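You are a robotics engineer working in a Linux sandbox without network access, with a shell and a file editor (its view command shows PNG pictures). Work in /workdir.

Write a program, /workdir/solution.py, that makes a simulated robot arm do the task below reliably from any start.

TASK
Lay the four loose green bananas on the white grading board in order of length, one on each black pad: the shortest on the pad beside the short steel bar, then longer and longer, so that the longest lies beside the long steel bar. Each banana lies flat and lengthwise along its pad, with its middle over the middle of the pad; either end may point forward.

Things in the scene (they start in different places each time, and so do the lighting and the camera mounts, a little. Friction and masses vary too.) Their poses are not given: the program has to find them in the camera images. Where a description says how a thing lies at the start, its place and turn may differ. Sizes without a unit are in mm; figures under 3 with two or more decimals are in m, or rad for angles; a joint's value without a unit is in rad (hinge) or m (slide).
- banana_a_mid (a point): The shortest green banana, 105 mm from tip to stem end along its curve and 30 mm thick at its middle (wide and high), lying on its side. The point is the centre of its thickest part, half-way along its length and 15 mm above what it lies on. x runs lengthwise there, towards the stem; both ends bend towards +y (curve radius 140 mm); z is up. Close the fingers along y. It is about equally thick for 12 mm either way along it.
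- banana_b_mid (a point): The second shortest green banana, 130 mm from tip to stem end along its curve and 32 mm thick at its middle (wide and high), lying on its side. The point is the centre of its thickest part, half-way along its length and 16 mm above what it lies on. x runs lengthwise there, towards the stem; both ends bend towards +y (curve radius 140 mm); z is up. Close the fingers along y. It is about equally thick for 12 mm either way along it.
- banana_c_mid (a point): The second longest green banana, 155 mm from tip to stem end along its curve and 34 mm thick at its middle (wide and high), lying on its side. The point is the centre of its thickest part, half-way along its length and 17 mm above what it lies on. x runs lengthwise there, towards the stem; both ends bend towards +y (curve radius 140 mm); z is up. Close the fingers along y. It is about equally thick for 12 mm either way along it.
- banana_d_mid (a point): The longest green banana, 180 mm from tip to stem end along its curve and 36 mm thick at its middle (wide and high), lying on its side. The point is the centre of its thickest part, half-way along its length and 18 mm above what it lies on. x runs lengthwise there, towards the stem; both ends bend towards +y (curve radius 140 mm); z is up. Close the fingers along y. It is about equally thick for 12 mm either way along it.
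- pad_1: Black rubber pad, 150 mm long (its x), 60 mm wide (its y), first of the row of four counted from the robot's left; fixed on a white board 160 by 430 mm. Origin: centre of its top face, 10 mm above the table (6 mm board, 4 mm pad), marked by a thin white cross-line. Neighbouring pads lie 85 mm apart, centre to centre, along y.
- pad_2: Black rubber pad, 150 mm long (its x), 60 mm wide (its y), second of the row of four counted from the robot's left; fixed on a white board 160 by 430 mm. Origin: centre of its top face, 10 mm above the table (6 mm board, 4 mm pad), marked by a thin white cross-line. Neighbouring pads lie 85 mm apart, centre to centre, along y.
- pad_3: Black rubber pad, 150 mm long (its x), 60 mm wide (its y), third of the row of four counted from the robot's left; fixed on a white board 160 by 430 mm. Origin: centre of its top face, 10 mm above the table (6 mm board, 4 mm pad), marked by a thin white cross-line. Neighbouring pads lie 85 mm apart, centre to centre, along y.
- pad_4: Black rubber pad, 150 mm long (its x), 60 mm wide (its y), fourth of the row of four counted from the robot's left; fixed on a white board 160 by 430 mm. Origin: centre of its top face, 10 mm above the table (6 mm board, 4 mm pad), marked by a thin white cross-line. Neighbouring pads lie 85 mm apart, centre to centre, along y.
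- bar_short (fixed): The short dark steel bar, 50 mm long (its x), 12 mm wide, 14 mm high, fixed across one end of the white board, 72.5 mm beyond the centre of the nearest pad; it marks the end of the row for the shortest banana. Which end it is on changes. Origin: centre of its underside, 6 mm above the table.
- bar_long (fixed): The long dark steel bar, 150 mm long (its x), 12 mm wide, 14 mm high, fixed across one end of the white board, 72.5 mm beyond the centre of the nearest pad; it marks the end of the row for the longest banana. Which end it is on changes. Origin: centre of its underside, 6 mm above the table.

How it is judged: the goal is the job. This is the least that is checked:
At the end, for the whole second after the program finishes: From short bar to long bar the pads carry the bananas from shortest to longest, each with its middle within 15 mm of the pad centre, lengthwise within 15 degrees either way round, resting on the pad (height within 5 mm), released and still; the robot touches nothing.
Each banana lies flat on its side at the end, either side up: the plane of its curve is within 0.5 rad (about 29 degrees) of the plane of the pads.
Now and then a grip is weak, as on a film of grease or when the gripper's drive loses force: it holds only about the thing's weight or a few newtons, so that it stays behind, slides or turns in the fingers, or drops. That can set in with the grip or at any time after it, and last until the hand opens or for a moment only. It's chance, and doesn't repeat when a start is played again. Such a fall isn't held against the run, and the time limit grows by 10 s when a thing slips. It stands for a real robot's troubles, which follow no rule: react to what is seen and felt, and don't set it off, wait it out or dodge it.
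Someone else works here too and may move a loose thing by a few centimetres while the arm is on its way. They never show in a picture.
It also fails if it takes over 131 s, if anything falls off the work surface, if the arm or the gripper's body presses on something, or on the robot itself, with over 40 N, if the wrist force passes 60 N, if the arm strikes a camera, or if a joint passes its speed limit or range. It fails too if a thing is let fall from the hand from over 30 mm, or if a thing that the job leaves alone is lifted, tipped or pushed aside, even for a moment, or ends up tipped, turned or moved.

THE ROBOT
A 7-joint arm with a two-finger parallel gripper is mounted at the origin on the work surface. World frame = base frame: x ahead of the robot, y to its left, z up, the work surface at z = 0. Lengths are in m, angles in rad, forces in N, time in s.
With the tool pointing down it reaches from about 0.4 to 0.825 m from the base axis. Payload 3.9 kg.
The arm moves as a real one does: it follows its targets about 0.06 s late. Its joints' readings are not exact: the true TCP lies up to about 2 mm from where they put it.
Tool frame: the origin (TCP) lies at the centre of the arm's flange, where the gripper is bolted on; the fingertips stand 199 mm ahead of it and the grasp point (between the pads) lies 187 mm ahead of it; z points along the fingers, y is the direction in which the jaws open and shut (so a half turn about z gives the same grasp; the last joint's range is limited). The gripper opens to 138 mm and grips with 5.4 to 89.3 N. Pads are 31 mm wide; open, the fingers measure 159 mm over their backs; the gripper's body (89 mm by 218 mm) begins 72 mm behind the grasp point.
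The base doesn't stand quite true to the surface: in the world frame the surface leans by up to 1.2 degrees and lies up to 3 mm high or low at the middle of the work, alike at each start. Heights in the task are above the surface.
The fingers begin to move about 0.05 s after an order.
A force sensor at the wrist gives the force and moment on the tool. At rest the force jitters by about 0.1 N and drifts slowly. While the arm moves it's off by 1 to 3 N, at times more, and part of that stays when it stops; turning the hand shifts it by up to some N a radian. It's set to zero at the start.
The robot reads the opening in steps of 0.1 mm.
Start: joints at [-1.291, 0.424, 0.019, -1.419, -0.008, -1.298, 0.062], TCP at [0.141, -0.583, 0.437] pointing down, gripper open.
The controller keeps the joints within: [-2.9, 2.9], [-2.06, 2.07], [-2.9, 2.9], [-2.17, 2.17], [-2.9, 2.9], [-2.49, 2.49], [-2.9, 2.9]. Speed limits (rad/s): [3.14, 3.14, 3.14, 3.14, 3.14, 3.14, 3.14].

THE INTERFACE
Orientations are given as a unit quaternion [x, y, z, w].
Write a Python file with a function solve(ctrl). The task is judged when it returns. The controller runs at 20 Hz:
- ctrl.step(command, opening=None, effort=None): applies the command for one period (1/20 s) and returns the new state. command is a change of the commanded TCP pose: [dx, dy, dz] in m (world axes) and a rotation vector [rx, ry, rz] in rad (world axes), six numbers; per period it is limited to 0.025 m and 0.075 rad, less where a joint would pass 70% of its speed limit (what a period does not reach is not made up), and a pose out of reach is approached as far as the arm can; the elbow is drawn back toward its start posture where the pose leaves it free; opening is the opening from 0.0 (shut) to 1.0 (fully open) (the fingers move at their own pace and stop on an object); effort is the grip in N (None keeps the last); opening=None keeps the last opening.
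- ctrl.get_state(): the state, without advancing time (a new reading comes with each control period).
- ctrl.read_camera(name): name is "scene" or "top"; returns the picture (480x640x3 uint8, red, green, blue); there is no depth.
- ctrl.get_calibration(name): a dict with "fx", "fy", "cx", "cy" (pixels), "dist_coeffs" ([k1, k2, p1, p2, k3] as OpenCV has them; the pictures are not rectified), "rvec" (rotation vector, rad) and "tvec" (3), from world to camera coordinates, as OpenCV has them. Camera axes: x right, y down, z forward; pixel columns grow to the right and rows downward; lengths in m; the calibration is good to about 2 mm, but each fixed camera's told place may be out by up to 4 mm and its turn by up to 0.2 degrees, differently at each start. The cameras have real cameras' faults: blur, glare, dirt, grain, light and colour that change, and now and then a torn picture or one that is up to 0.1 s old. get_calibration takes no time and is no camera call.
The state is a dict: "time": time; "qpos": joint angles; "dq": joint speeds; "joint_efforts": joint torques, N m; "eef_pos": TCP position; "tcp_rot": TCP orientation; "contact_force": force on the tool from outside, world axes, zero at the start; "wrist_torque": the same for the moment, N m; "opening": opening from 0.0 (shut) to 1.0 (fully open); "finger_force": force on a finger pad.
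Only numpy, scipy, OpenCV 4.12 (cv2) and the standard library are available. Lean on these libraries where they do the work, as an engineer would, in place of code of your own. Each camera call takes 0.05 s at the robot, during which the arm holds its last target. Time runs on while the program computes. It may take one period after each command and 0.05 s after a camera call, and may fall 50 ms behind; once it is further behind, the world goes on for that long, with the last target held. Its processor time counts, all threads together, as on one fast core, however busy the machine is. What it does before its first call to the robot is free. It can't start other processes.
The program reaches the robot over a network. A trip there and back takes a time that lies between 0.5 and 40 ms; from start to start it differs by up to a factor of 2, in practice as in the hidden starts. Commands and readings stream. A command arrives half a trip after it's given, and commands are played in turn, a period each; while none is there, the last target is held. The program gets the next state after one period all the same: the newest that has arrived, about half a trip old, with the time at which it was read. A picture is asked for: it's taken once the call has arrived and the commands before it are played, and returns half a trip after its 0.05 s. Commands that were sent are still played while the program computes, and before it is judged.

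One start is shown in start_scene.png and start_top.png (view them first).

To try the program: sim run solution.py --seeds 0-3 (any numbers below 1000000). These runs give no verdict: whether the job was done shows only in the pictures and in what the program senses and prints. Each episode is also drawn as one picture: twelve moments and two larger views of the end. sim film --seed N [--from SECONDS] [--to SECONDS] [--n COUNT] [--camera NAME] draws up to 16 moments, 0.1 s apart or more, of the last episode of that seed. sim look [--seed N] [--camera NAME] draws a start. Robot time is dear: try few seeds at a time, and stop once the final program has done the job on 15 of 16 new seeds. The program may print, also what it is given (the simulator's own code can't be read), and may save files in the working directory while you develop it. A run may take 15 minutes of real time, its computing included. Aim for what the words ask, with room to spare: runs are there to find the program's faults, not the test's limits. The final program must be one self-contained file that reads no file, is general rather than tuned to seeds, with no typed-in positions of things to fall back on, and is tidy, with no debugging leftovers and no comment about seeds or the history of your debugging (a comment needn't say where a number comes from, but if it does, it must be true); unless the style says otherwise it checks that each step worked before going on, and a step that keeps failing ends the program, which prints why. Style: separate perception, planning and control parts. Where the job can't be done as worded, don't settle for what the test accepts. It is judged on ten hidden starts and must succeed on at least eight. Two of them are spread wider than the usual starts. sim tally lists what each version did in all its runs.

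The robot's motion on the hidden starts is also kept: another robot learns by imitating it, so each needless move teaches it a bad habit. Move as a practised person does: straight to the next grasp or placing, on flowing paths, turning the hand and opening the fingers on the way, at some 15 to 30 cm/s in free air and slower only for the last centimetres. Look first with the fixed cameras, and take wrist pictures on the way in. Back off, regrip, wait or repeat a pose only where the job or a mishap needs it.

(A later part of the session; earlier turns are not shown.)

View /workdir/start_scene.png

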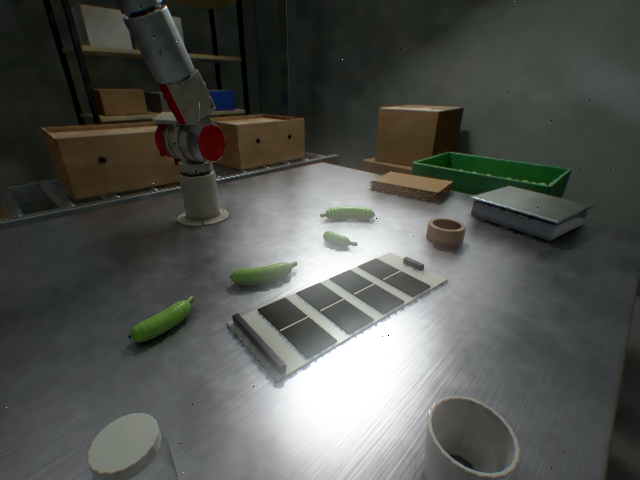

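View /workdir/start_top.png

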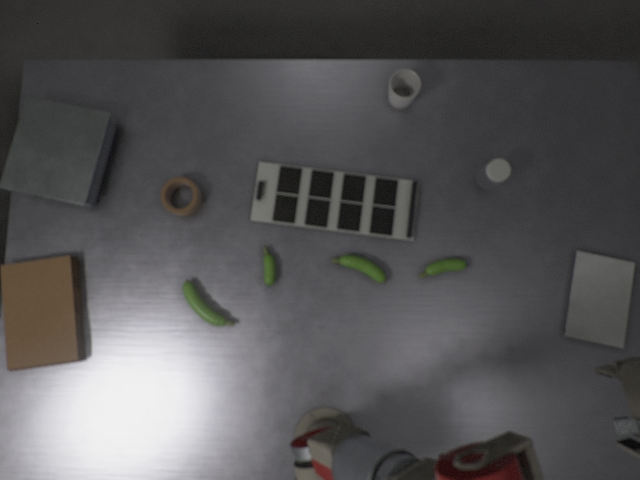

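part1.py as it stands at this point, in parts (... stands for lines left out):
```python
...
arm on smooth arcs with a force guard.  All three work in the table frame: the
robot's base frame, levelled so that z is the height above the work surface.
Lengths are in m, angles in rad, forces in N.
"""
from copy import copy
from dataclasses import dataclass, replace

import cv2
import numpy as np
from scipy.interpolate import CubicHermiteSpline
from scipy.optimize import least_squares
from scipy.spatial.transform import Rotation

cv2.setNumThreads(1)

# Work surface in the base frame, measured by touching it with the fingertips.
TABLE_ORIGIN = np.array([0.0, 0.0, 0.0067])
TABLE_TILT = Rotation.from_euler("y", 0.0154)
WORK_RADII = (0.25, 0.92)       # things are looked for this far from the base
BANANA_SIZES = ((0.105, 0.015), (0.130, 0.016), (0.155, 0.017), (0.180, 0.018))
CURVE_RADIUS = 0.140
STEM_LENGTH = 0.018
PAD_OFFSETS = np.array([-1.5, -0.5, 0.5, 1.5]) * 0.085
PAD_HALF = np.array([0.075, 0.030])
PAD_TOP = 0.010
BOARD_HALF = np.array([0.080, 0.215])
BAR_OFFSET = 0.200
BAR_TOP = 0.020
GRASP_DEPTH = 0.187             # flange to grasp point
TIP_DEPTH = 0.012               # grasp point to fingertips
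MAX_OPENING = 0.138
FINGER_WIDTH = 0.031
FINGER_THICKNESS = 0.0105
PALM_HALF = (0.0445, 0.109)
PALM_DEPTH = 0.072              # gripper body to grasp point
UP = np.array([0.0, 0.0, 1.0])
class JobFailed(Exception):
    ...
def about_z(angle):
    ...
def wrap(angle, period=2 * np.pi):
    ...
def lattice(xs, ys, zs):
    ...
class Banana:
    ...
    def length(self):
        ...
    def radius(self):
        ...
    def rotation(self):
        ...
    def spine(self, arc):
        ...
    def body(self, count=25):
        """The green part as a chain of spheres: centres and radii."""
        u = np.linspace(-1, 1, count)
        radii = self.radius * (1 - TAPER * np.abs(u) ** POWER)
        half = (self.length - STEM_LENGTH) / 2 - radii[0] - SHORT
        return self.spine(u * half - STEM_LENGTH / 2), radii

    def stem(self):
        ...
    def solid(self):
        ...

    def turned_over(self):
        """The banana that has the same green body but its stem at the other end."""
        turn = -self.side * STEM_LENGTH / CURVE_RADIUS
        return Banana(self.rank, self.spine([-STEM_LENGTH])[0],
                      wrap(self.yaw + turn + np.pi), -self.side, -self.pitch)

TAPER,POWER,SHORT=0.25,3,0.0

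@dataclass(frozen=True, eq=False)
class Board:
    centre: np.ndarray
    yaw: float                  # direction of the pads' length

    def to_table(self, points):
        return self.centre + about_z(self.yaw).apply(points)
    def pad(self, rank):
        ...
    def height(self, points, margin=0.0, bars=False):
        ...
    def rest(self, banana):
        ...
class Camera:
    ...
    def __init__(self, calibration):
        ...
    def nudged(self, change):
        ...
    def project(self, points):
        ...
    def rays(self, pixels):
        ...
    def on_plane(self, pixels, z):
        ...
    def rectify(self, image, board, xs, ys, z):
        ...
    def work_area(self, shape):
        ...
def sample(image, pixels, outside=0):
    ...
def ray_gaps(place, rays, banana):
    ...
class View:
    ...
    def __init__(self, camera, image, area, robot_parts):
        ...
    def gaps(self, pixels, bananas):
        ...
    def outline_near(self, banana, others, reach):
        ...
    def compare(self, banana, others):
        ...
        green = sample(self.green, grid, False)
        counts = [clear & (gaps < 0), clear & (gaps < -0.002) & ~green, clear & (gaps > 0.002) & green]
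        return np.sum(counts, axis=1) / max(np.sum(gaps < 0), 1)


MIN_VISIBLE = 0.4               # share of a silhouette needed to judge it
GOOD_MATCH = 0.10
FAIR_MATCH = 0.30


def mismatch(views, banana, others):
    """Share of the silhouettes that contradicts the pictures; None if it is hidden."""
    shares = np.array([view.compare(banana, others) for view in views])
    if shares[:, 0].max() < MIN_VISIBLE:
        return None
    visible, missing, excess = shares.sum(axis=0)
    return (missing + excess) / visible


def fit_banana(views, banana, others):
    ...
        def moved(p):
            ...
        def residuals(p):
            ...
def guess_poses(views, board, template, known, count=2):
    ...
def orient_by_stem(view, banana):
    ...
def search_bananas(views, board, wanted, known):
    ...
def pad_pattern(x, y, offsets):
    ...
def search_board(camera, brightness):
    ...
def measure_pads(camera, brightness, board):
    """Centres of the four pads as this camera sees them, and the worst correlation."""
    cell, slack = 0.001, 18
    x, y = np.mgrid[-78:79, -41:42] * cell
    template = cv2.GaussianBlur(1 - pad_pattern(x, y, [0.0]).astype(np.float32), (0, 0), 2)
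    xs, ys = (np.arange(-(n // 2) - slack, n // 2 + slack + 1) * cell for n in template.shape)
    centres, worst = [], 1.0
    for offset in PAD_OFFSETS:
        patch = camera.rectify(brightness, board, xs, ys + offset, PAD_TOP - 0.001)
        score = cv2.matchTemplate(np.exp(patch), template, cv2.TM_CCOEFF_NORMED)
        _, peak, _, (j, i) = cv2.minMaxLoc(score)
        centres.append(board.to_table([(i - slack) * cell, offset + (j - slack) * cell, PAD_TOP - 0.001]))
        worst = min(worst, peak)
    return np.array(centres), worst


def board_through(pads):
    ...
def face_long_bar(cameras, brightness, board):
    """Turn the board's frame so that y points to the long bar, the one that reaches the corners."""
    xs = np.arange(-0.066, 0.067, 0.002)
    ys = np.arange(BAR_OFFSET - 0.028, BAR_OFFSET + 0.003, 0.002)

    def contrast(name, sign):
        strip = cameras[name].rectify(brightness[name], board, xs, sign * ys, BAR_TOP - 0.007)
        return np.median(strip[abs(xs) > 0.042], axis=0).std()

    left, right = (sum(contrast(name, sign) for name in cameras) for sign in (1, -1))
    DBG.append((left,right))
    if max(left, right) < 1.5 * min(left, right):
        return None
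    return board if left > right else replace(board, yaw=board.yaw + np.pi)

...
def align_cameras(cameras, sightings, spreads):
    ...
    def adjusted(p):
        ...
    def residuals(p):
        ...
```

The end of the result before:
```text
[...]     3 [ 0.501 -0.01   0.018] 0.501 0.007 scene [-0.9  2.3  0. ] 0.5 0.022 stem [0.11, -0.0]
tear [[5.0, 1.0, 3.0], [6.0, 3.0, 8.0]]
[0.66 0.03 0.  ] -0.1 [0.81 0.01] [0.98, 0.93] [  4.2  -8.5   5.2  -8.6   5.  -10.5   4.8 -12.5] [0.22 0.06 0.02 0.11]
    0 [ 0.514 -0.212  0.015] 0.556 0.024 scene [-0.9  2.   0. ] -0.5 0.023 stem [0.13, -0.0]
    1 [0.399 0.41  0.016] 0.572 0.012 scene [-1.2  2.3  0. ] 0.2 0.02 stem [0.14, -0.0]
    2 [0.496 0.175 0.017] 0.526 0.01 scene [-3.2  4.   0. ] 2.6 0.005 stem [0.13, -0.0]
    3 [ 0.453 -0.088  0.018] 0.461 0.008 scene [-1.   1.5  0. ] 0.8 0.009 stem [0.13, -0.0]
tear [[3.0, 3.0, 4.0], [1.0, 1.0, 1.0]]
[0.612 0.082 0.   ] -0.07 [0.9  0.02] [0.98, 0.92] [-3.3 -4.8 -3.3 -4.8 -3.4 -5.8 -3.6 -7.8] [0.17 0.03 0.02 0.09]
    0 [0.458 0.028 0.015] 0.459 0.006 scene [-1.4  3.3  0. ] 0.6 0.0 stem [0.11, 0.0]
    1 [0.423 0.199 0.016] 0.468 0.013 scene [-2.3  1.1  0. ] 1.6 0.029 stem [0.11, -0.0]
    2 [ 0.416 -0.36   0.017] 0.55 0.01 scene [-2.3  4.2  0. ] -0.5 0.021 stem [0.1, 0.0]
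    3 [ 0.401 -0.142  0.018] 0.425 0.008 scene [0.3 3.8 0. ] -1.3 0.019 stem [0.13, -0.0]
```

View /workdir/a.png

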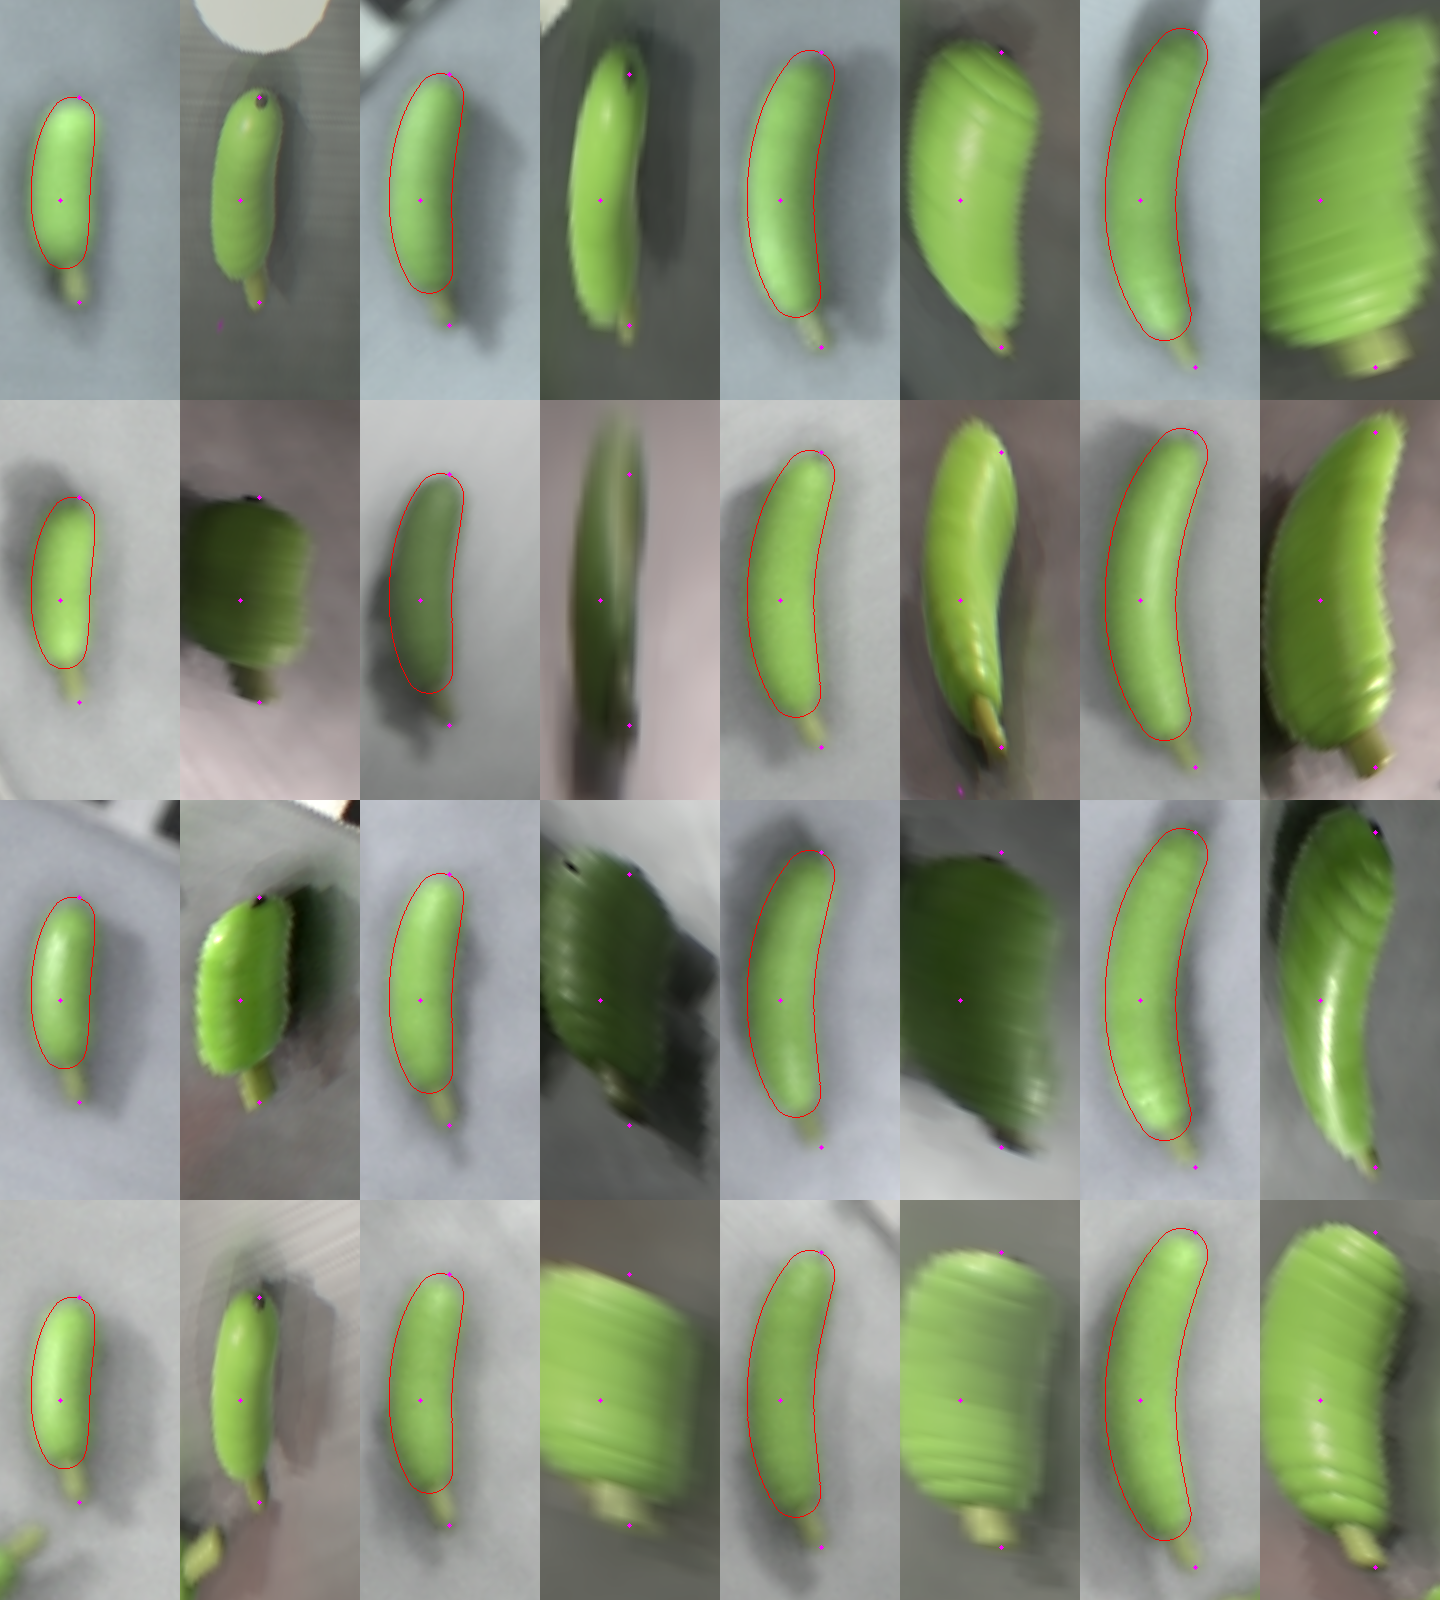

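```bash
cd /workdir; python3 - <<'E'
s=open('part1.py').read()
def rep(a,b):
    global s
    assert a in s,a
    s=s.replace(a,b)
rep("\nTAPER,POWER,SHORT=0.25,3,0.0\n","\n")
rep("(1 - TAPER * np.abs(u) ** POWER)","(1 - 0.25 * np.abs(u) ** 3)")
rep(" - radii[0] - SHORT"," - radii[0] - 0.001")
rep("    DBG.append((left,right))\n","")
rep("\nDBG=[]\n","\n\n")
rep("    cell, slack = 0.001, 18\n","    cell, slack = 0.001, 24\n    z = PAD_TOP - 0.002         # the dark patch includes the pad's sides\n")
s=s.replace("PAD_TOP - 0.001","z")
rep("return (missing + excess) / visible","return (missing + 1.5 * excess) / visible")
rep("FAIR_MATCH = 0.30","FAIR_MATCH = 0.35")
rep("from itertools","from itertools") if 0 else None
rep("replace\n\nimport cv2","replace\nfrom itertools import permutations\n\nimport cv2")
s+='''

def settle(board, banana):
    """Take a banana to lie flat unless it is clearly perched on something."""
    flat = board.rest(banana)
    perched = banana.mid[2] > flat.mid[2] + 0.006 or abs(banana.pitch) > 0.15
    return banana if perched else flat


def without(bananas, banana):
    return [b for b in bananas if b.rank != banana.rank]


class Scene:
    """What is known of the board and the bananas, kept up to date from the cameras."""

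    def __init__(self, ctrl):
        self.ctrl = ctrl
        self.cameras = {name: Camera(ctrl.get_calibration(name)) for name in ("top", "scene")}
        self.areas = {name: camera.work_area((480, 640)) for name, camera in self.cameras.items()}
        self.board = None
        self.bananas = []
        self.unchecked = set()      # ranks whose pose is only assumed, not yet seen

    def _view(self, name, image, robot_parts):
        return View(self.cameras[name], image, self.areas[name], robot_parts)

    def survey(self, robot_parts):
        """Find everything at the start.  Returns what is missing, or None."""
        images = {}
        for name in self.cameras:
            a, b, c = (self.ctrl.read_camera(name) for _ in range(3))
            images[name] = np.maximum(np.minimum(a, b), np.minimum(np.maximum(a, b), c))    # median
        brightness = {name: np.log(cv2.cvtColor(image, cv2.COLOR_RGB2GRAY) + np.float32(10))
                      for name, image in images.items()}

        board = search_board(self.cameras["top"], brightness["top"])
        board = board_through(measure_pads(self.cameras["top"], brightness["top"], board)[0])
        points = {}
        for name, camera in self.cameras.items():
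            points[name], correlation = measure_pads(camera, brightness[name], board)
            if correlation < 0.6 and name == "top":
                return "the pads"

        top, side = (self._view(name, image, robot_parts) for name, image in images.items())
        templates = [Banana(rank, np.zeros(3), 0.0) for rank in range(len(BANANA_SIZES))]
        bananas = search_bananas([top], board, templates, [])
        if len(bananas) < len(templates):
            return "all four bananas"

        # Bring the two cameras into agreement on the pads and the bananas.
        spreads = [0.001] * len(PAD_OFFSETS)
        for banana in bananas:
            others = without(bananas, banana)
            seen = fit_banana([side], banana, others)
            score = mismatch([side], seen, others)
            if score is not None and score < GOOD_MATCH:
                points["top"] = np.vstack([points["top"], banana.mid])
                points["scene"] = np.vstack([points["scene"], seen.mid])
                spreads.append(0.002)
        cameras = align_cameras(self.cameras, points, np.array(spreads))

        def corrected(spots):
            return cameras["top"].on_plane(top.camera.project(spots)[0], spots[:, 2:])

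        board = face_long_bar(cameras, brightness, board_through(corrected(points["top"][:len(PAD_OFFSETS)])))
        if board is None:
            return "the long bar"
        self.cameras, self.board = cameras, board
        self.bananas = [board.rest(replace(b, mid=corrected(b.mid[None])[0]))
                        for b in sorted(bananas, key=lambda b: b.rank)]
        return None

    def assume(self, banana):
        self.bananas[banana.rank] = banana
        self.unchecked.add(banana.rank)

    def glance(self, robot_parts):
        """Check the bananas with the side camera, which sees under the hand.

        A picture that shows a change is taken again, in case it was torn.
        """
        for last in (False, True):
            view = self._view("scene", self.ctrl.read_camera("scene"), robot_parts)
            bananas, seen = self._track([view])
            if last or all(np.linalg.norm(new.mid - old.mid) < 0.007 and abs(wrap(new.yaw - old.yaw)) < 0.15
                           for new, old in zip(bananas, self.bananas)):
                break
        self.bananas = bananas
        self.unchecked -= seen

    def inspect(self, robot_parts):
        """Check the bananas with both cameras, for their heights and stem ends too."""
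        views = [self._view(name, self.ctrl.read_camera(name), robot_parts) for name in self.cameras]
        self.bananas, seen = self._track(views)
        if self.unchecked - seen:
            self.unchecked -= seen
            self.bananas, seen_from_above = self._track(views[:1])
            seen |= seen_from_above
        for rank in seen:
            self.bananas[rank] = orient_by_stem(views[0], self.bananas[rank])
        self.unchecked -= seen

    def _track(self, views):
        """The bananas' poses updated from the views, and the ranks that were recognised."""
        bananas, scores, before = list(self.bananas), {}, {}
        for old in self.bananas:
            others = without(bananas, old)
            score = before[old.rank] = mismatch(views, old, others)
            if score is not None and (score > 0.05 or old.rank in self.unchecked):
                bananas[old.rank] = fit_banana(views, old, others)
                score = mismatch(views, bananas[old.rank], others)
            scores[old.rank] = score

        doubtful = [b for b in bananas if (b.rank in self.unchecked if scores[b.rank] is None
                                           else scores[b.rank] > GOOD_MATCH)]
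        known = [b for b in bananas if b not in doubtful]
        for found in search_bananas(views, self.board, doubtful, known) if doubtful else []:
            score = mismatch(views, found, without(bananas, found))
            if score is not None and (scores[found.rank] is None or score < scores[found.rank] - 0.03):
                bananas[found.rank], scores[found.rank] = found, score

        # A pose that has been measured before gives way only to a clearly better match.
        seen = {rank for rank, score in scores.items() if score is not None and score < FAIR_MATCH}
        for old in self.bananas:
            rank = old.rank
            better = rank in seen and (rank in self.unchecked or scores[rank] < before[rank] - 0.05)
            bananas[rank] = settle(self.board, bananas[rank]) if better else old
        return bananas, seen


# =============================================================================
# Planning
# =============================================================================

PLACE_TOLERANCE = (0.009, np.radians(9))    # a banana further off is put right
EASY_REACH = (0.435, 0.80)      # the hand leans to grasp nearer or further
WRIST_TO_GRASP = 0.39
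WRIST_RANGE = 2.4               # turn of the hand from pointing away from the base
FINGER_GAP = 0.017              # on each side of a banana, where there is room
RELEASE_GAP = 0.009


@dataclass(frozen=True, eq=False)
class Pose:
    """Grasp point and orientation of the hand."""
    point: np.ndarray
    rotation: Rotation

    def raised(self, height):
        return Pose(self.point + height * UP, self.rotation)

    @property
    def yaw(self):
        return azimuth(self.rotation.apply([1.0, 0.0, 0.0]))


@dataclass(frozen=True, eq=False)
class Grasp:
    pose: Pose
    width: float                # finger opening on the way down
    room: float                 # between the fingers and the other bananas


def azimuth(point):
    return np.arctan2(point[1], point[0])


def hand_pose(point, yaw):
    """The hand pointing down, leaning a little if the wrist could not get there otherwise."""
    reach = np.hypot(point[0], point[1])
    lean = np.clip((np.clip(reach, *EASY_REACH) - reach) / WRIST_TO_GRASP, -0.35, 0.35)
    tilt = Rotation.from_rotvec(lean * np.cross(UP, point) / reach)
    return Pose(np.array(point), tilt * Rotation.from_euler("ZX", [yaw, np.pi]))


def finger_tips(pose, width):
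    """Points on the end faces of both fingers."""
    half = np.array([0.0, FINGER_THICKNESS]) + width / 2
    xs = np.linspace(-0.5, 0.5, 5) * FINGER_WIDTH
    return pose.point + pose.rotation.apply(lattice(xs, np.r_[-half, half], [TIP_DEPTH]))


def room_from_above(points, bananas):
    """Least horizontal distance from the points to the bananas that reach up to them."""
    room = 1.0
    for banana in bananas:
        centres, radii = banana.solid()
        gaps = np.linalg.norm(points[:, None, :2] - centres[:, :2], axis=2) - radii
        room = min(room, np.min(gaps, initial=1.0, where=centres[:, 2] + radii > points[:, 2:]))
    return room


def room_between(banana, others):
    centres, radii = banana.solid()
    return min(room_from_above((centre - radius * UP)[None], others) - radius
               for centre, radius in zip(centres[::2], radii[::2]))


def plan_grasp(board, banana, others, hand_yaw):
    """Grasp at the middle, narrower or a little off the middle if something is in the way."""
    best = (-np.inf, None)
    for shift in (0.0, -0.012, 0.012, -0.024):
        point = banana.spine([shift])[0]
        axis = banana.yaw + banana.side * shift / CURVE_RADIUS
        yaws = [yaw for yaw in hand_yaw + wrap(axis - hand_yaw, np.pi) + np.array([0, -np.pi, np.pi])
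                if abs(yaw - azimuth(point)) < WRIST_RANGE]
        pad_yaw = wrap(board.yaw, np.pi)
        pose = hand_pose(point, min(yaws, key=lambda yaw: abs(yaw - hand_yaw) + 1.5 * abs(yaw - pad_yaw)))
        for gap in (FINGER_GAP, 0.012, 0.008, 0.005):
            width = 2 * (banana.radius + gap)
            tips = finger_tips(pose, width)
            lift = max(0.0, np.max(board.height(tips, 0.002, bars=True) + 0.004 - tips[:, 2]))
            room = room_from_above(tips + lift * UP, others)
            merit = min(gap, room + 0.003) - 0.15 * abs(shift) - 1.5 * max(0.0, lift - 0.005)
            if merit > best[0]:
                best = (merit, Grasp(pose.raised(lift), width, room))
        if best[0] >= FINGER_GAP:
            break
    return best[1]


def plan_placing(banana, grasp_pose, spot, axis):
    """The banana laid flat on a spot along an axis, and the hand pose that puts it there."""
    options = []
    for yaw in (axis, axis + np.pi):
        laid = replace(banana, mid=spot + banana.radius * UP, yaw=wrap(yaw), pitch=0.0)
        turn = laid.rotation * banana.rotation.inv()
        pose = Pose(laid.mid + turn.apply(grasp_pose.point - banana.mid), turn * grasp_pose.rotation)
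        options.append((abs(wrap(pose.yaw - azimuth(spot))), laid, pose))
    return min(options, key=lambda option: option[0])[1:]


def placing_error(board, banana):
    return (np.linalg.norm(banana.mid - board.pad(banana.rank) - banana.radius * UP),
            abs(wrap(banana.yaw - board.yaw, np.pi)))


def in_place(board, banana):
    return np.all(np.less(placing_error(board, banana), PLACE_TOLERANCE))


def spot_is_free(banana, grasp_pose, spot, axis, others):
    laid, pose = plan_placing(banana, grasp_pose, spot, axis)
    return min(room_between(laid, others), room_from_above(finger_tips(pose, 2 * banana.radius + 0.006), others)) > 0.002


def plan_next(board, bananas, hand, spare_spots):
    """The banana to move next with the spot and axis to lay it on; None if all are in place."""
    loose = [b for b in bananas if not in_place(board, b)]
    if not loose:
        return None
    grasps = {b.rank: plan_grasp(board, b, without(bananas, b), hand.yaw) for b in loose}

    def free(banana, spot, axis):
        return spot_is_free(banana, grasps[banana.rank].pose, spot, axis, without(bananas, banana))

    def awkwardness(banana):
        grasp = grasps[banana.rank]
        cramped = 2 * (banana.radius + FINGER_GAP) - grasp.width + max(0.0, 0.008 - grasp.room)
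        return 20 * cramped - 50 * (banana.mid[2] - board.rest(banana).mid[2])

    def empty_travel(order):
        starts = [hand.point] + [board.pad(b.rank) for b in order]
        return sum(np.linalg.norm(b.mid - start) for b, start in zip(order, starts))

    ready = [b for b in loose if free(b, board.pad(b.rank), board.yaw)]
    if ready:
        first = min((order for order in permutations(loose) if order[0] in ready),
                    key=lambda order: empty_travel(order) + awkwardness(order[0]))[0]
        return first, board.pad(first.rank), board.yaw

    # The loose bananas block one another's pads: set one aside.
    for banana in sorted(loose, key=lambda b: (-board.height(b.mid)[0], awkwardness(b))):
        for spot, axis in spare_spots:
            if np.linalg.norm(spot - banana.mid) > 0.05 and free(banana, spot, axis):
                return banana, spot, axis
    raise JobFailed("the pads are blocked and there is no room to set a banana aside")


# =============================================================================
# Control
# =============================================================================

PERIOD = 0.05
TRAVEL_SPEED = 0.28
TURN_SPEED = 1.3
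APPROACH_SPEED = 0.065
CREEP_SPEED = 0.015
TRAVEL_HEIGHT = 0.115           # of the grasp point; a carried banana clears the clutter
GRIP_FORCE = 22.0
LIGHT_GRIP = 6.0
BUMP_FORCE = 12.0
TOUCH_FORCE = 5.0


class Dropped(Exception):
    """The fingers have closed further than the carried banana would let them."""


def ease(t, duration, ramp):
    """Progress from 0 to 1: smooth speeding up, a steady part and smooth slowing down."""
    ramp = min(ramp, duration / 2)

    def distance(time):
        u = np.clip(time / ramp, 0, 1)
        return ramp * (u ** 3 - u ** 4 / 2) + np.maximum(time - ramp, 0)

    return (distance(t) - distance(t - duration + ramp)) / (duration - ramp)


def ticks(duration):
    return np.arange(1, np.ceil(duration / PERIOD - 1e-6) + 1) * PERIOD


class Arm:
    """Moves the hand in the table frame and watches the wrist force and the grip."""

    def __init__(self, ctrl):
        self.ctrl = ctrl
        self.state = ctrl.get_state()
        self.target = self.measured()
        self.velocity = np.zeros(3)
        self.forces = [self.state["contact_force"]]
        self.held_width = None

    def measured(self):
        rotation = TABLE_TILT.inv() * Rotation.from_quat(self.state["tcp_rot"])
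        flange = TABLE_TILT.inv().apply(self.state["eef_pos"] - TABLE_ORIGIN)
        return Pose(flange + rotation.apply(GRASP_DEPTH * UP), rotation)

    @property
    def width(self):
        return self.state["opening"] * MAX_OPENING

    def resting_force(self):
        return np.median(self.forces[-15:], axis=0)

    def parts(self):
        """Rough convex pieces of the robot, to tell what it hides from a camera."""
        self.state = self.ctrl.get_state()
        hand, half = self.measured(), self.width / 2
        boxes = [lattice([-PALM_HALF[0], PALM_HALF[0]], [-PALM_HALF[1], PALM_HALF[1]],
                         [-GRASP_DEPTH, 0.006 - PALM_DEPTH])]
        boxes += [lattice([-FINGER_WIDTH / 2, FINGER_WIDTH / 2], [side * half, side * (half + FINGER_THICKNESS)],
                          [-PALM_DEPTH, TIP_DEPTH]) for side in (-1, 1)]
        pieces = [hand.point + hand.rotation.apply(box) for box in boxes]
        base, shoulder = self.state["qpos"][:2]
        joints = [(hand.point - hand.rotation.apply(GRASP_DEPTH * UP), 0.035),
                  (hand.point - hand.rotation.apply(WRIST_TO_GRASP * UP), 0.055),
                  (about_z(base).apply([0.45 * np.sin(shoulder), 0.0, 0.33 + 0.45 * np.cos(shoulder)]), 0.085),
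                  (0.33 * UP, 0.07)]
        cubes = [centre + size * about_z(base).apply(lattice(*[[-1, 1]] * 3)) for centre, size in joints]
        return pieces + [np.vstack(pair) for pair in zip(cubes, cubes[1:])]

    def _step(self, pose, width=None, effort=None):
        old, new = (p.point - p.rotation.apply(GRASP_DEPTH * UP) for p in (self.target, pose))
        turn = (pose.rotation * self.target.rotation.inv()).as_rotvec()
        self.state = self.ctrl.step(TABLE_TILT.apply([new - old, turn]).ravel(), effort=effort,
                                    opening=None if width is None else width / MAX_OPENING)
        self.velocity = (pose.point - self.target.point) / PERIOD
        self.target = pose
        self.forces.append(self.state["contact_force"])
        if self.held_width is not None and self.width < self.held_width - 0.012:
            self.held_width = None
            raise Dropped

    def _stop_at_contact(self):
        self._step(Pose(self.measured().point, self.target.rotation))

    def brake(self):
        velocity, rotation = self.velocity, self.target.rotation
        for share in (0.85, 0.6, 0.35, 0.15, 0.0):
            self._step(Pose(self.target.point + share * PERIOD * velocity * [1, 1, velocity[2] > 0], rotation))

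    def resync(self):
        """At rest in free air, take the measured pose as the commanded one."""
        self.state = self.ctrl.get_state()
        self.target = self.measured()

    def travel(self, goal, width=None, height=TRAVEL_HEIGHT, end_speed=0.0):
        """Rise, swing round the base and come down to the goal in one arc.

        Arrives sinking at end_speed.  Returns False if the hand bumped into something.
        """
        start = self.target
        z0, z1 = start.point[2], goal.point[2]
        (r0, a0), (r1, a1) = ((np.hypot(*p.point[:2]), azimuth(p.point)) for p in (start, goal))
        distance = np.hypot(r1 - r0, (a1 - a0) * (r0 + r1) / 2)
        twist = wrap(goal.yaw - a1) + a1 - wrap(start.yaw - a0) - a0
        tilt = (goal.rotation * (about_z(twist) * start.rotation).inv()).as_rotvec()
        peak = max(z0, z1, height if distance > 0.06 else 0.0)

        rise_time = 0.3 + (peak - z0) / 0.22
        delay = min(0.2, 3 * (peak - z0))
        swing_time = max(distance / TRAVEL_SPEED + 0.7, abs(twist) / TURN_SPEED + 0.35) if distance > 0.06 \\
            else max(0.3 + 3 * np.sqrt(distance), abs(twist) / TURN_SPEED + 0.35)
        end = delay + swing_time + (0.1 if peak > z1 else 0.0)
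        sink_time = min(0.35 + (peak - z1) / 0.12, end)
        sink = CubicHermiteSpline([end - sink_time, end], [0.0, z1 - peak], [0.0, -end_speed * (peak > z1)])

        for t in ticks(max(end, rise_time)):
            baseline = self.resting_force()
            u, v = ease(t - delay, swing_time, 0.7), ease(t - delay, swing_time, 0.35)
            r, a = r0 + u * (r1 - r0), a0 + u * (a1 - a0)
            z = z0 + (peak - z0) * ease(t, rise_time, 0.3) + sink(np.clip(t, end - sink_time, end))
            z -= end_speed * max(0.0, t - end) * (peak > z1)
            rotation = Rotation.from_rotvec(v * tilt) * about_z(v * twist) * start.rotation
            self._step(Pose(np.array([r * np.cos(a), r * np.sin(a), z]), rotation), width if t > 2 * delay else None)
            if t > delay and np.linalg.norm(self.forces[-1] - baseline) > BUMP_FORCE:
                self._stop_at_contact()
                return False
        return True

    def lower(self, goal, baseline, width=None, end_speed=0.0):
        """Go down the last centimetres to the goal.  Returns False if stopped by a touch."""
        start, way = self.target, goal.point - self.target.point
        duration = ticks(abs(way[2]) / APPROACH_SPEED + 0.15)[-1]
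        sink = CubicHermiteSpline([0, duration], [0.0, way[2]], [min(self.velocity[2], 0.0), -end_speed])
        turn = (goal.rotation * start.rotation.inv()).as_rotvec()
        for t in ticks(duration):
            u = ease(t, min(duration, 0.4), 0.2)
            point = start.point + np.r_[u * way[:2], sink(t)]
            self._step(Pose(point, Rotation.from_rotvec(u * turn) * start.rotation), width)
            if self.forces[-1][2] - baseline[2] > TOUCH_FORCE:
                self._stop_at_contact()
                return False
        return True

    def press(self, floor, force, baseline, speed=CREEP_SPEED, effort=None):
        """Creep down until the force is felt.  Returns False if the floor height comes first."""
        while self.forces[-1][2] - baseline[2] < force:
            if self.target.point[2] <= floor:
                return False
            self._step(self.target.raised(-speed * PERIOD), effort=effort)
        return True

    def grip(self, thickness):
        """Close the fingers.  Returns whether they hold something about this thick."""
        for t in ticks(1.2):
            before = self.width
            self._step(self.target, 0.0, GRIP_FORCE)
            if t > 0.15 and abs(self.width - before) < 0.0004:
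                break
        if abs(self.width - thickness) < 0.007:
            self.held_width = self.width
        return self.held_width is not None

    def release(self, width):
        """Open the fingers to this width.  Returns whether they got there."""
        self.held_width = None
        for _ in ticks(1.0):
            self._step(self.target, width, GRIP_FORCE)
            if self.width > width - 0.005:
                return True
        return False


# =============================================================================
# The job
# =============================================================================

HOVER = 0.048                   # above the grasp; the fingertips are clear of the banana
LOOK_HEIGHT = 0.17
MAX_TRIES = 7                   # per banana
TIME_LIMIT = 120.0


class Job:
    def __init__(self, ctrl):
        self.scene = Scene(ctrl)
        self.arm = Arm(ctrl)
        self.spare_spots = []

    def run(self):
        self.survey()
        tries = [0] * len(BANANA_SIZES)
        while True:
            move = self.next_move()
            if move is None:
                self.check_result()
                move = self.next_move()
                if move is None:
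                    return
            rank = move[0].rank
            tries[rank] += 1
            if tries[rank] > MAX_TRIES or self.arm.state["time"] > TIME_LIMIT:
                raise JobFailed(f"banana {rank + 1} is still not on its pad after {tries[rank] - 1} tries")
            self.shift(*move)

    def survey(self):
        for _ in range(4):
            missing = self.scene.survey(self.arm.parts())
            if missing is None:
                self.spare_spots = [(b.mid - b.radius * UP, b.yaw) for b in self.scene.bananas]
                self.arm.resync()
                return
        raise JobFailed(f"cannot find {missing}")

    def next_move(self):
        return plan_next(self.scene.board, self.scene.bananas, self.arm.target, self.spare_spots)

    def shift(self, banana, spot, axis):
        """Move one banana to a spot.  After a mishap the scene is brought up to date."""
        grasp = self.reach_for(banana.rank)
        banana = self.scene.bananas[banana.rank]
        if grasp is None or not spot_is_free(banana, grasp.pose, spot, axis, without(self.scene.bananas, banana)):
            return self.halt()
        if not self.take(banana, grasp):
            return self.look_from_aside(banana.rank, banana.mid)
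        held_at = self.arm.target
        try:
            if not self.lay(*plan_placing(banana, held_at, spot, axis)):
                print(f"banana {banana.rank + 1}: something is in the way, putting it back")
                if not self.lay(banana, held_at):
                    raise JobFailed(f"cannot set banana {banana.rank + 1} down")
                self.look_from_aside(banana.rank, spot)
        except Dropped:
            where = self.arm.measured().point
            self.arm.brake()
            self.scene.assume(banana)
            if np.linalg.norm(where - held_at.point) < 0.07:
                print(f"banana {banana.rank + 1}: slipped out at the lift")
            else:
                print(f"banana {banana.rank + 1}: dropped on the way")
                self.scene.assume(self.scene.board.rest(replace(banana, mid=where)))
                self.look_from_aside(banana.rank, where)

    def halt(self):
        self.arm.brake()

    def reach_for(self, rank):
        """Bring the hand over a banana, following it if it has been moved.  Returns the grasp."""
        scene, arm = self.scene, self.arm

        def plan():
            banana = scene.bananas[rank]
            return plan_grasp(scene.board, banana, without(scene.bananas, banana), arm.target.yaw)

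        grasp = plan()
        for _ in range(4):
            aim = grasp.pose
            if not arm.travel(aim.raised(HOVER), grasp.width, end_speed=APPROACH_SPEED):
                print(f"banana {rank + 1}: bumped into something on the way to it")
                self.look_from_aside(rank, aim.point)
                return None
            scene.glance(arm.parts())
            if rank in scene.unchecked:
                self.look_from_aside(rank, aim.point)
                return None
            grasp = plan()
            if (np.linalg.norm(grasp.pose.point - aim.point) < 0.010
                    and (grasp.pose.rotation * aim.rotation.inv()).magnitude() < 0.2):
                return grasp
            print(f"banana {rank + 1}: has moved, following it")
        return None

    def take(self, banana, grasp):
        """Lower the fingers round the banana and grip it."""
        arm = self.arm
        arm.lower(grasp.pose, arm.resting_force(), grasp.width)
        if arm.target.point[2] > grasp.pose.point[2] + 0.005:
            print(f"banana {banana.rank + 1}: the fingers landed on something")
            return False
        if not arm.grip(2 * banana.radius):
            print(f"banana {banana.rank + 1}: not between the fingers")
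            arm.release(grasp.width)
            return False
        return True

    def lay(self, laid, pose):
        """Carry the banana, lower it until it rests and let go.  False if it cannot get down."""
        arm, level = self.arm, pose.point[2]
        for height in (TRAVEL_HEIGHT, LOOK_HEIGHT):
            free = arm.travel(pose.raised(0.04), height=height, end_speed=APPROACH_SPEED)
            if free or np.linalg.norm((arm.target.point - pose.point)[:2]) < 0.01:
                break
        else:
            return False
        baseline = arm.resting_force()
        if free and arm.lower(pose.raised(0.001), baseline, end_speed=CREEP_SPEED):
            arm.press(level - 0.004, 1.5, baseline)
        if arm.target.point[2] > level + 0.005:
            # It has slid or turned in the fingers: a light grip lets it settle flat.
            print(f"banana {laid.rank + 1}: touched down early, easing it flat")
            arm.ease_grip()
            arm.press(level + 0.001, BUMP_FORCE, baseline, speed=0.03)
            if arm.target.point[2] > level + 0.014:
                arm.grip(2 * laid.radius)
                return False

        others = without(self.scene.bananas, laid)
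        room = room_from_above(finger_tips(pose, arm.width), others)
        self.scene.assume(laid)
        if not arm.release(arm.width + 2 * np.clip(room - 0.002, 0.004, RELEASE_GAP)):
            raise JobFailed("the fingers do not open")
        return True

    def look_from_aside(self, rank, where):
        """Swing the arm out of the top camera's way and find a banana again."""
        self.scene.unchecked.add(rank)
        side = 1 if azimuth(where) < 0.5 else -1
        for swing in (0.6 * side, -0.7 * side, 1.0 * side):
            angle = np.clip(azimuth(where) + swing, -1.3, 1.3)
            yaw = angle + np.clip(wrap(self.arm.target.yaw - angle), -1.5, 1.5)
            self.arm.travel(hand_pose(about_z(angle).apply([0.55, 0.0, LOOK_HEIGHT]), yaw))
            for _ in range(2):
                self.scene.inspect(self.arm.parts())
                if rank not in self.scene.unchecked:
                    return
        raise JobFailed(f"cannot find banana {rank + 1}")

    def check_result(self):
        """Lift the hand clear and see that every banana lies where it was put."""
        scene, arm = self.scene, self.arm
        arm.travel(arm.target.raised(max(0.0, LOOK_HEIGHT - arm.target.point[2])))
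        scene.unchecked |= {b.rank for b in scene.bananas}
        for _ in range(2):
            if scene.unchecked:
                scene.glance(arm.parts())
        while scene.unchecked:
            rank = min(scene.unchecked)
            self.look_from_aside(rank, scene.bananas[rank].mid)


def solve(ctrl):
    job = Job(ctrl)
    try:
        job.run()
    except JobFailed as failure:
        print(f"Stopped: {failure}.")
        return
    errors = [placing_error(job.scene.board, banana) for banana in job.scene.bananas]
    print("Done. Seen off their pads by", ", ".join(f"{1000 * d:.0f} mm / {np.degrees(a):.0f} deg" for d, a in errors))
'''
rep('''    def release(self, width):''','''    def ease_grip(self):
        for _ in ticks(0.15):
            self._step(self.target, effort=LIGHT_GRIP)

    def release(self, width):''')
rep(", speed=CREEP_SPEED, effort=None):",", speed=CREEP_SPEED):")
rep("-speed * PERIOD), effort=effort)","-speed * PERIOD))")
rep('''    def halt(self):
        self.arm.brake()

''','')
rep("return self.halt()","return self.arm.brake()")
open('solution.py','w').write(s)
E
cat > mkdbg.sh <<'E'
#!/bin/bash
# builds dbg.py = solution.py + logging wrapper
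cp solution.py dbg.py; cat >> dbg.py <<'F'

import pickle as _pk, os as _os
_solve=solve
class _Rec:
    def __init__(s,c): s.c=c;s.log=[];s.pics=[];s.ev=[]
    def step(s,cmd,opening=None,effort=None):
        st=s.c.step(cmd,opening=opening,effort=effort);s.log.append((np.array(cmd),opening,st,_J[0].arm.target.point));return st
    def get_state(s): return s.c.get_state()
    def get_calibration(s,n): return s.c.get_calibration(n)
    def read_camera(s,n):
        im=s.c.read_camera(n);s.pics.append((n,im,s.c.get_state()));return im
_J=[]
def solve(ctrl):
    r=_Rec(ctrl);oi=Job.__init__
    def init(self,c): oi(self,c);_J.append(self)
    Job.__init__=init
    def wrapm(cls,name,f):
        o=getattr(cls,name)
        def g(self,*a,**k):
            x=o(self,*a,**k);f(self,x,*a);return x
        setattr(cls,name,g)
    T=lambda:round(ctrl.get_state()['time'],2)
    def snap(self,x,*a): r.ev.append((T(),len(r.pics),[(b.rank,b.mid,b.yaw,b.side,b.pitch) for b in self.bananas],set(self.unchecked)))
    for n in('survey','glance','inspect'): wrapm(Scene,n,snap)
    err=lambda a:((a.measured().point-a.target.point)*1e3).round(1)
    wrapm(Arm,'grip',lambda a,x,th:print(T(),'grip',th,round(a.width*1e3,1),'ff',round(a.state['finger_force'],1),'err',err(a)))
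    o=Arm.release
    def rel(a,w): print(T(),'  release w',round(a.width*1e3,1),'err',err(a),'z',round(a.measured().point[2]*1e3,1),'F',a.forces[-1].round(1));return o(a,w)
    Arm.release=rel
    try: _solve(r)
    finally:
        j=_J[0];_os.makedirs('/workdir/runs',exist_ok=True);k='%.4f'%abs(ctrl.get_calibration('top')['tvec'][0]);print('log',k)
        if _os.environ.get('X') or 1: _pk.dump(dict(log=r.log,pics=r.pics,ev=r.ev,cal={n:ctrl.get_calibration(n) for n in('top','scene')},cams={n:(c.place,c.rotation.as_quat()) for n,c in j.scene.cameras.items()},board=j.scene.board and (j.scene.board.centre,j.scene.board.yaw)),open('/workdir/runs/%s.pkl'%k,'wb'))
F
E
chmod +x mkdbg.sh; ./mkdbg.sh; sim run dbg.py --seeds 0-1
```

```text
seed 0: ran (29.67 s, 0.48 s of it while the program computed)
  peaks (forces smoothed over 0.04 s; joint_speed as a share of its limit): {'wrist_N': 4.44, 'joint_speed': 0.35}
  printed:
    4.36 grip 0.032 32.8 ff 21.5 err [-0.4 -0.   2.7]
    7.26   release w 32.8 err [ 0.8 -5.6  4.7] z 28.7 F [-1.1  1.1  3.7]
    10.62 grip 0.036 37.2 ff 21.4 err [-0.7 -3.8  3.7]
    13.52   release w 37.2 err [ 1.4 -3.3  5.1] z 31.8 F [-1.5  0.1  0.9]
    17.68 grip 0.034 35.1 ff 21.4 err [ 1.2 -2.8  3.4]
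    21.32   release w 35.1 err [ 1.1 -6.8  4.8] z 30.6 F [-1.3 -1.8  0.8]
    24.34 grip 0.03 30.4 ff 21.6 err [ 1.3 -2.   3.5]
    27.04   release w 30.4 err [ 1.2 -3.6  5. ] z 29.8 F [-1.4 -0.2  2.6]
    Done. Seen off their pads by 3 mm / 1 deg, 5 mm / 0 deg, 7 mm / 1 deg, 5 mm / 3 deg
    log 0.0064
seed 1: ran (27.77 s, 0.33 s of it while the program computed)
  peaks (forces smoothed over 0.04 s; joint_speed as a share of its limit): {'wrist_N': 5.39, 'joint_speed': 0.49}
  printed:
    4.18 grip 0.03 30.5 ff 21.3 err [ 2.1 -0.4  2.9]
    6.98   release w 30.5 err [ 1.7 -2.8  4.7] z 28.7 F [0.3 1.2 3.4]
    10.29 grip 0.034 34.8 ff 21.9 err [-1.2  0.7  3. ]
    13.09   release w 34.8 err [ 1.6 -2.9  5. ] z 30.0 F [-0.5  1.4  3.7]
    16.65 grip 0.036 37.1 ff 21.8 err [ 1.6 -2.5  3.6]
    19.4   release w 37.1 err [ 1.6 -3.2  5. ] z 31.7 F [-0.4  1.   2.9]
    22.41 grip 0.032 32.9 ff 21.5 err [ 0.3 -3.9  3.7]
    25.16   release w 32.9 err [ 1.7 -2.2  5.1] z 30.3 F [0.5 1.1 2.7]
    Done. Seen off their pads by 2 mm / 2 deg, 2 mm / 1 deg, 2 mm / 2 deg, 3 mm / 2 deg
    log 0.0261
seed 0 drawn, picture: /workdir/pics/film_18_0.png
seed 1 drawn, picture: /workdir/pics/film_18_1.png
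2 run
```

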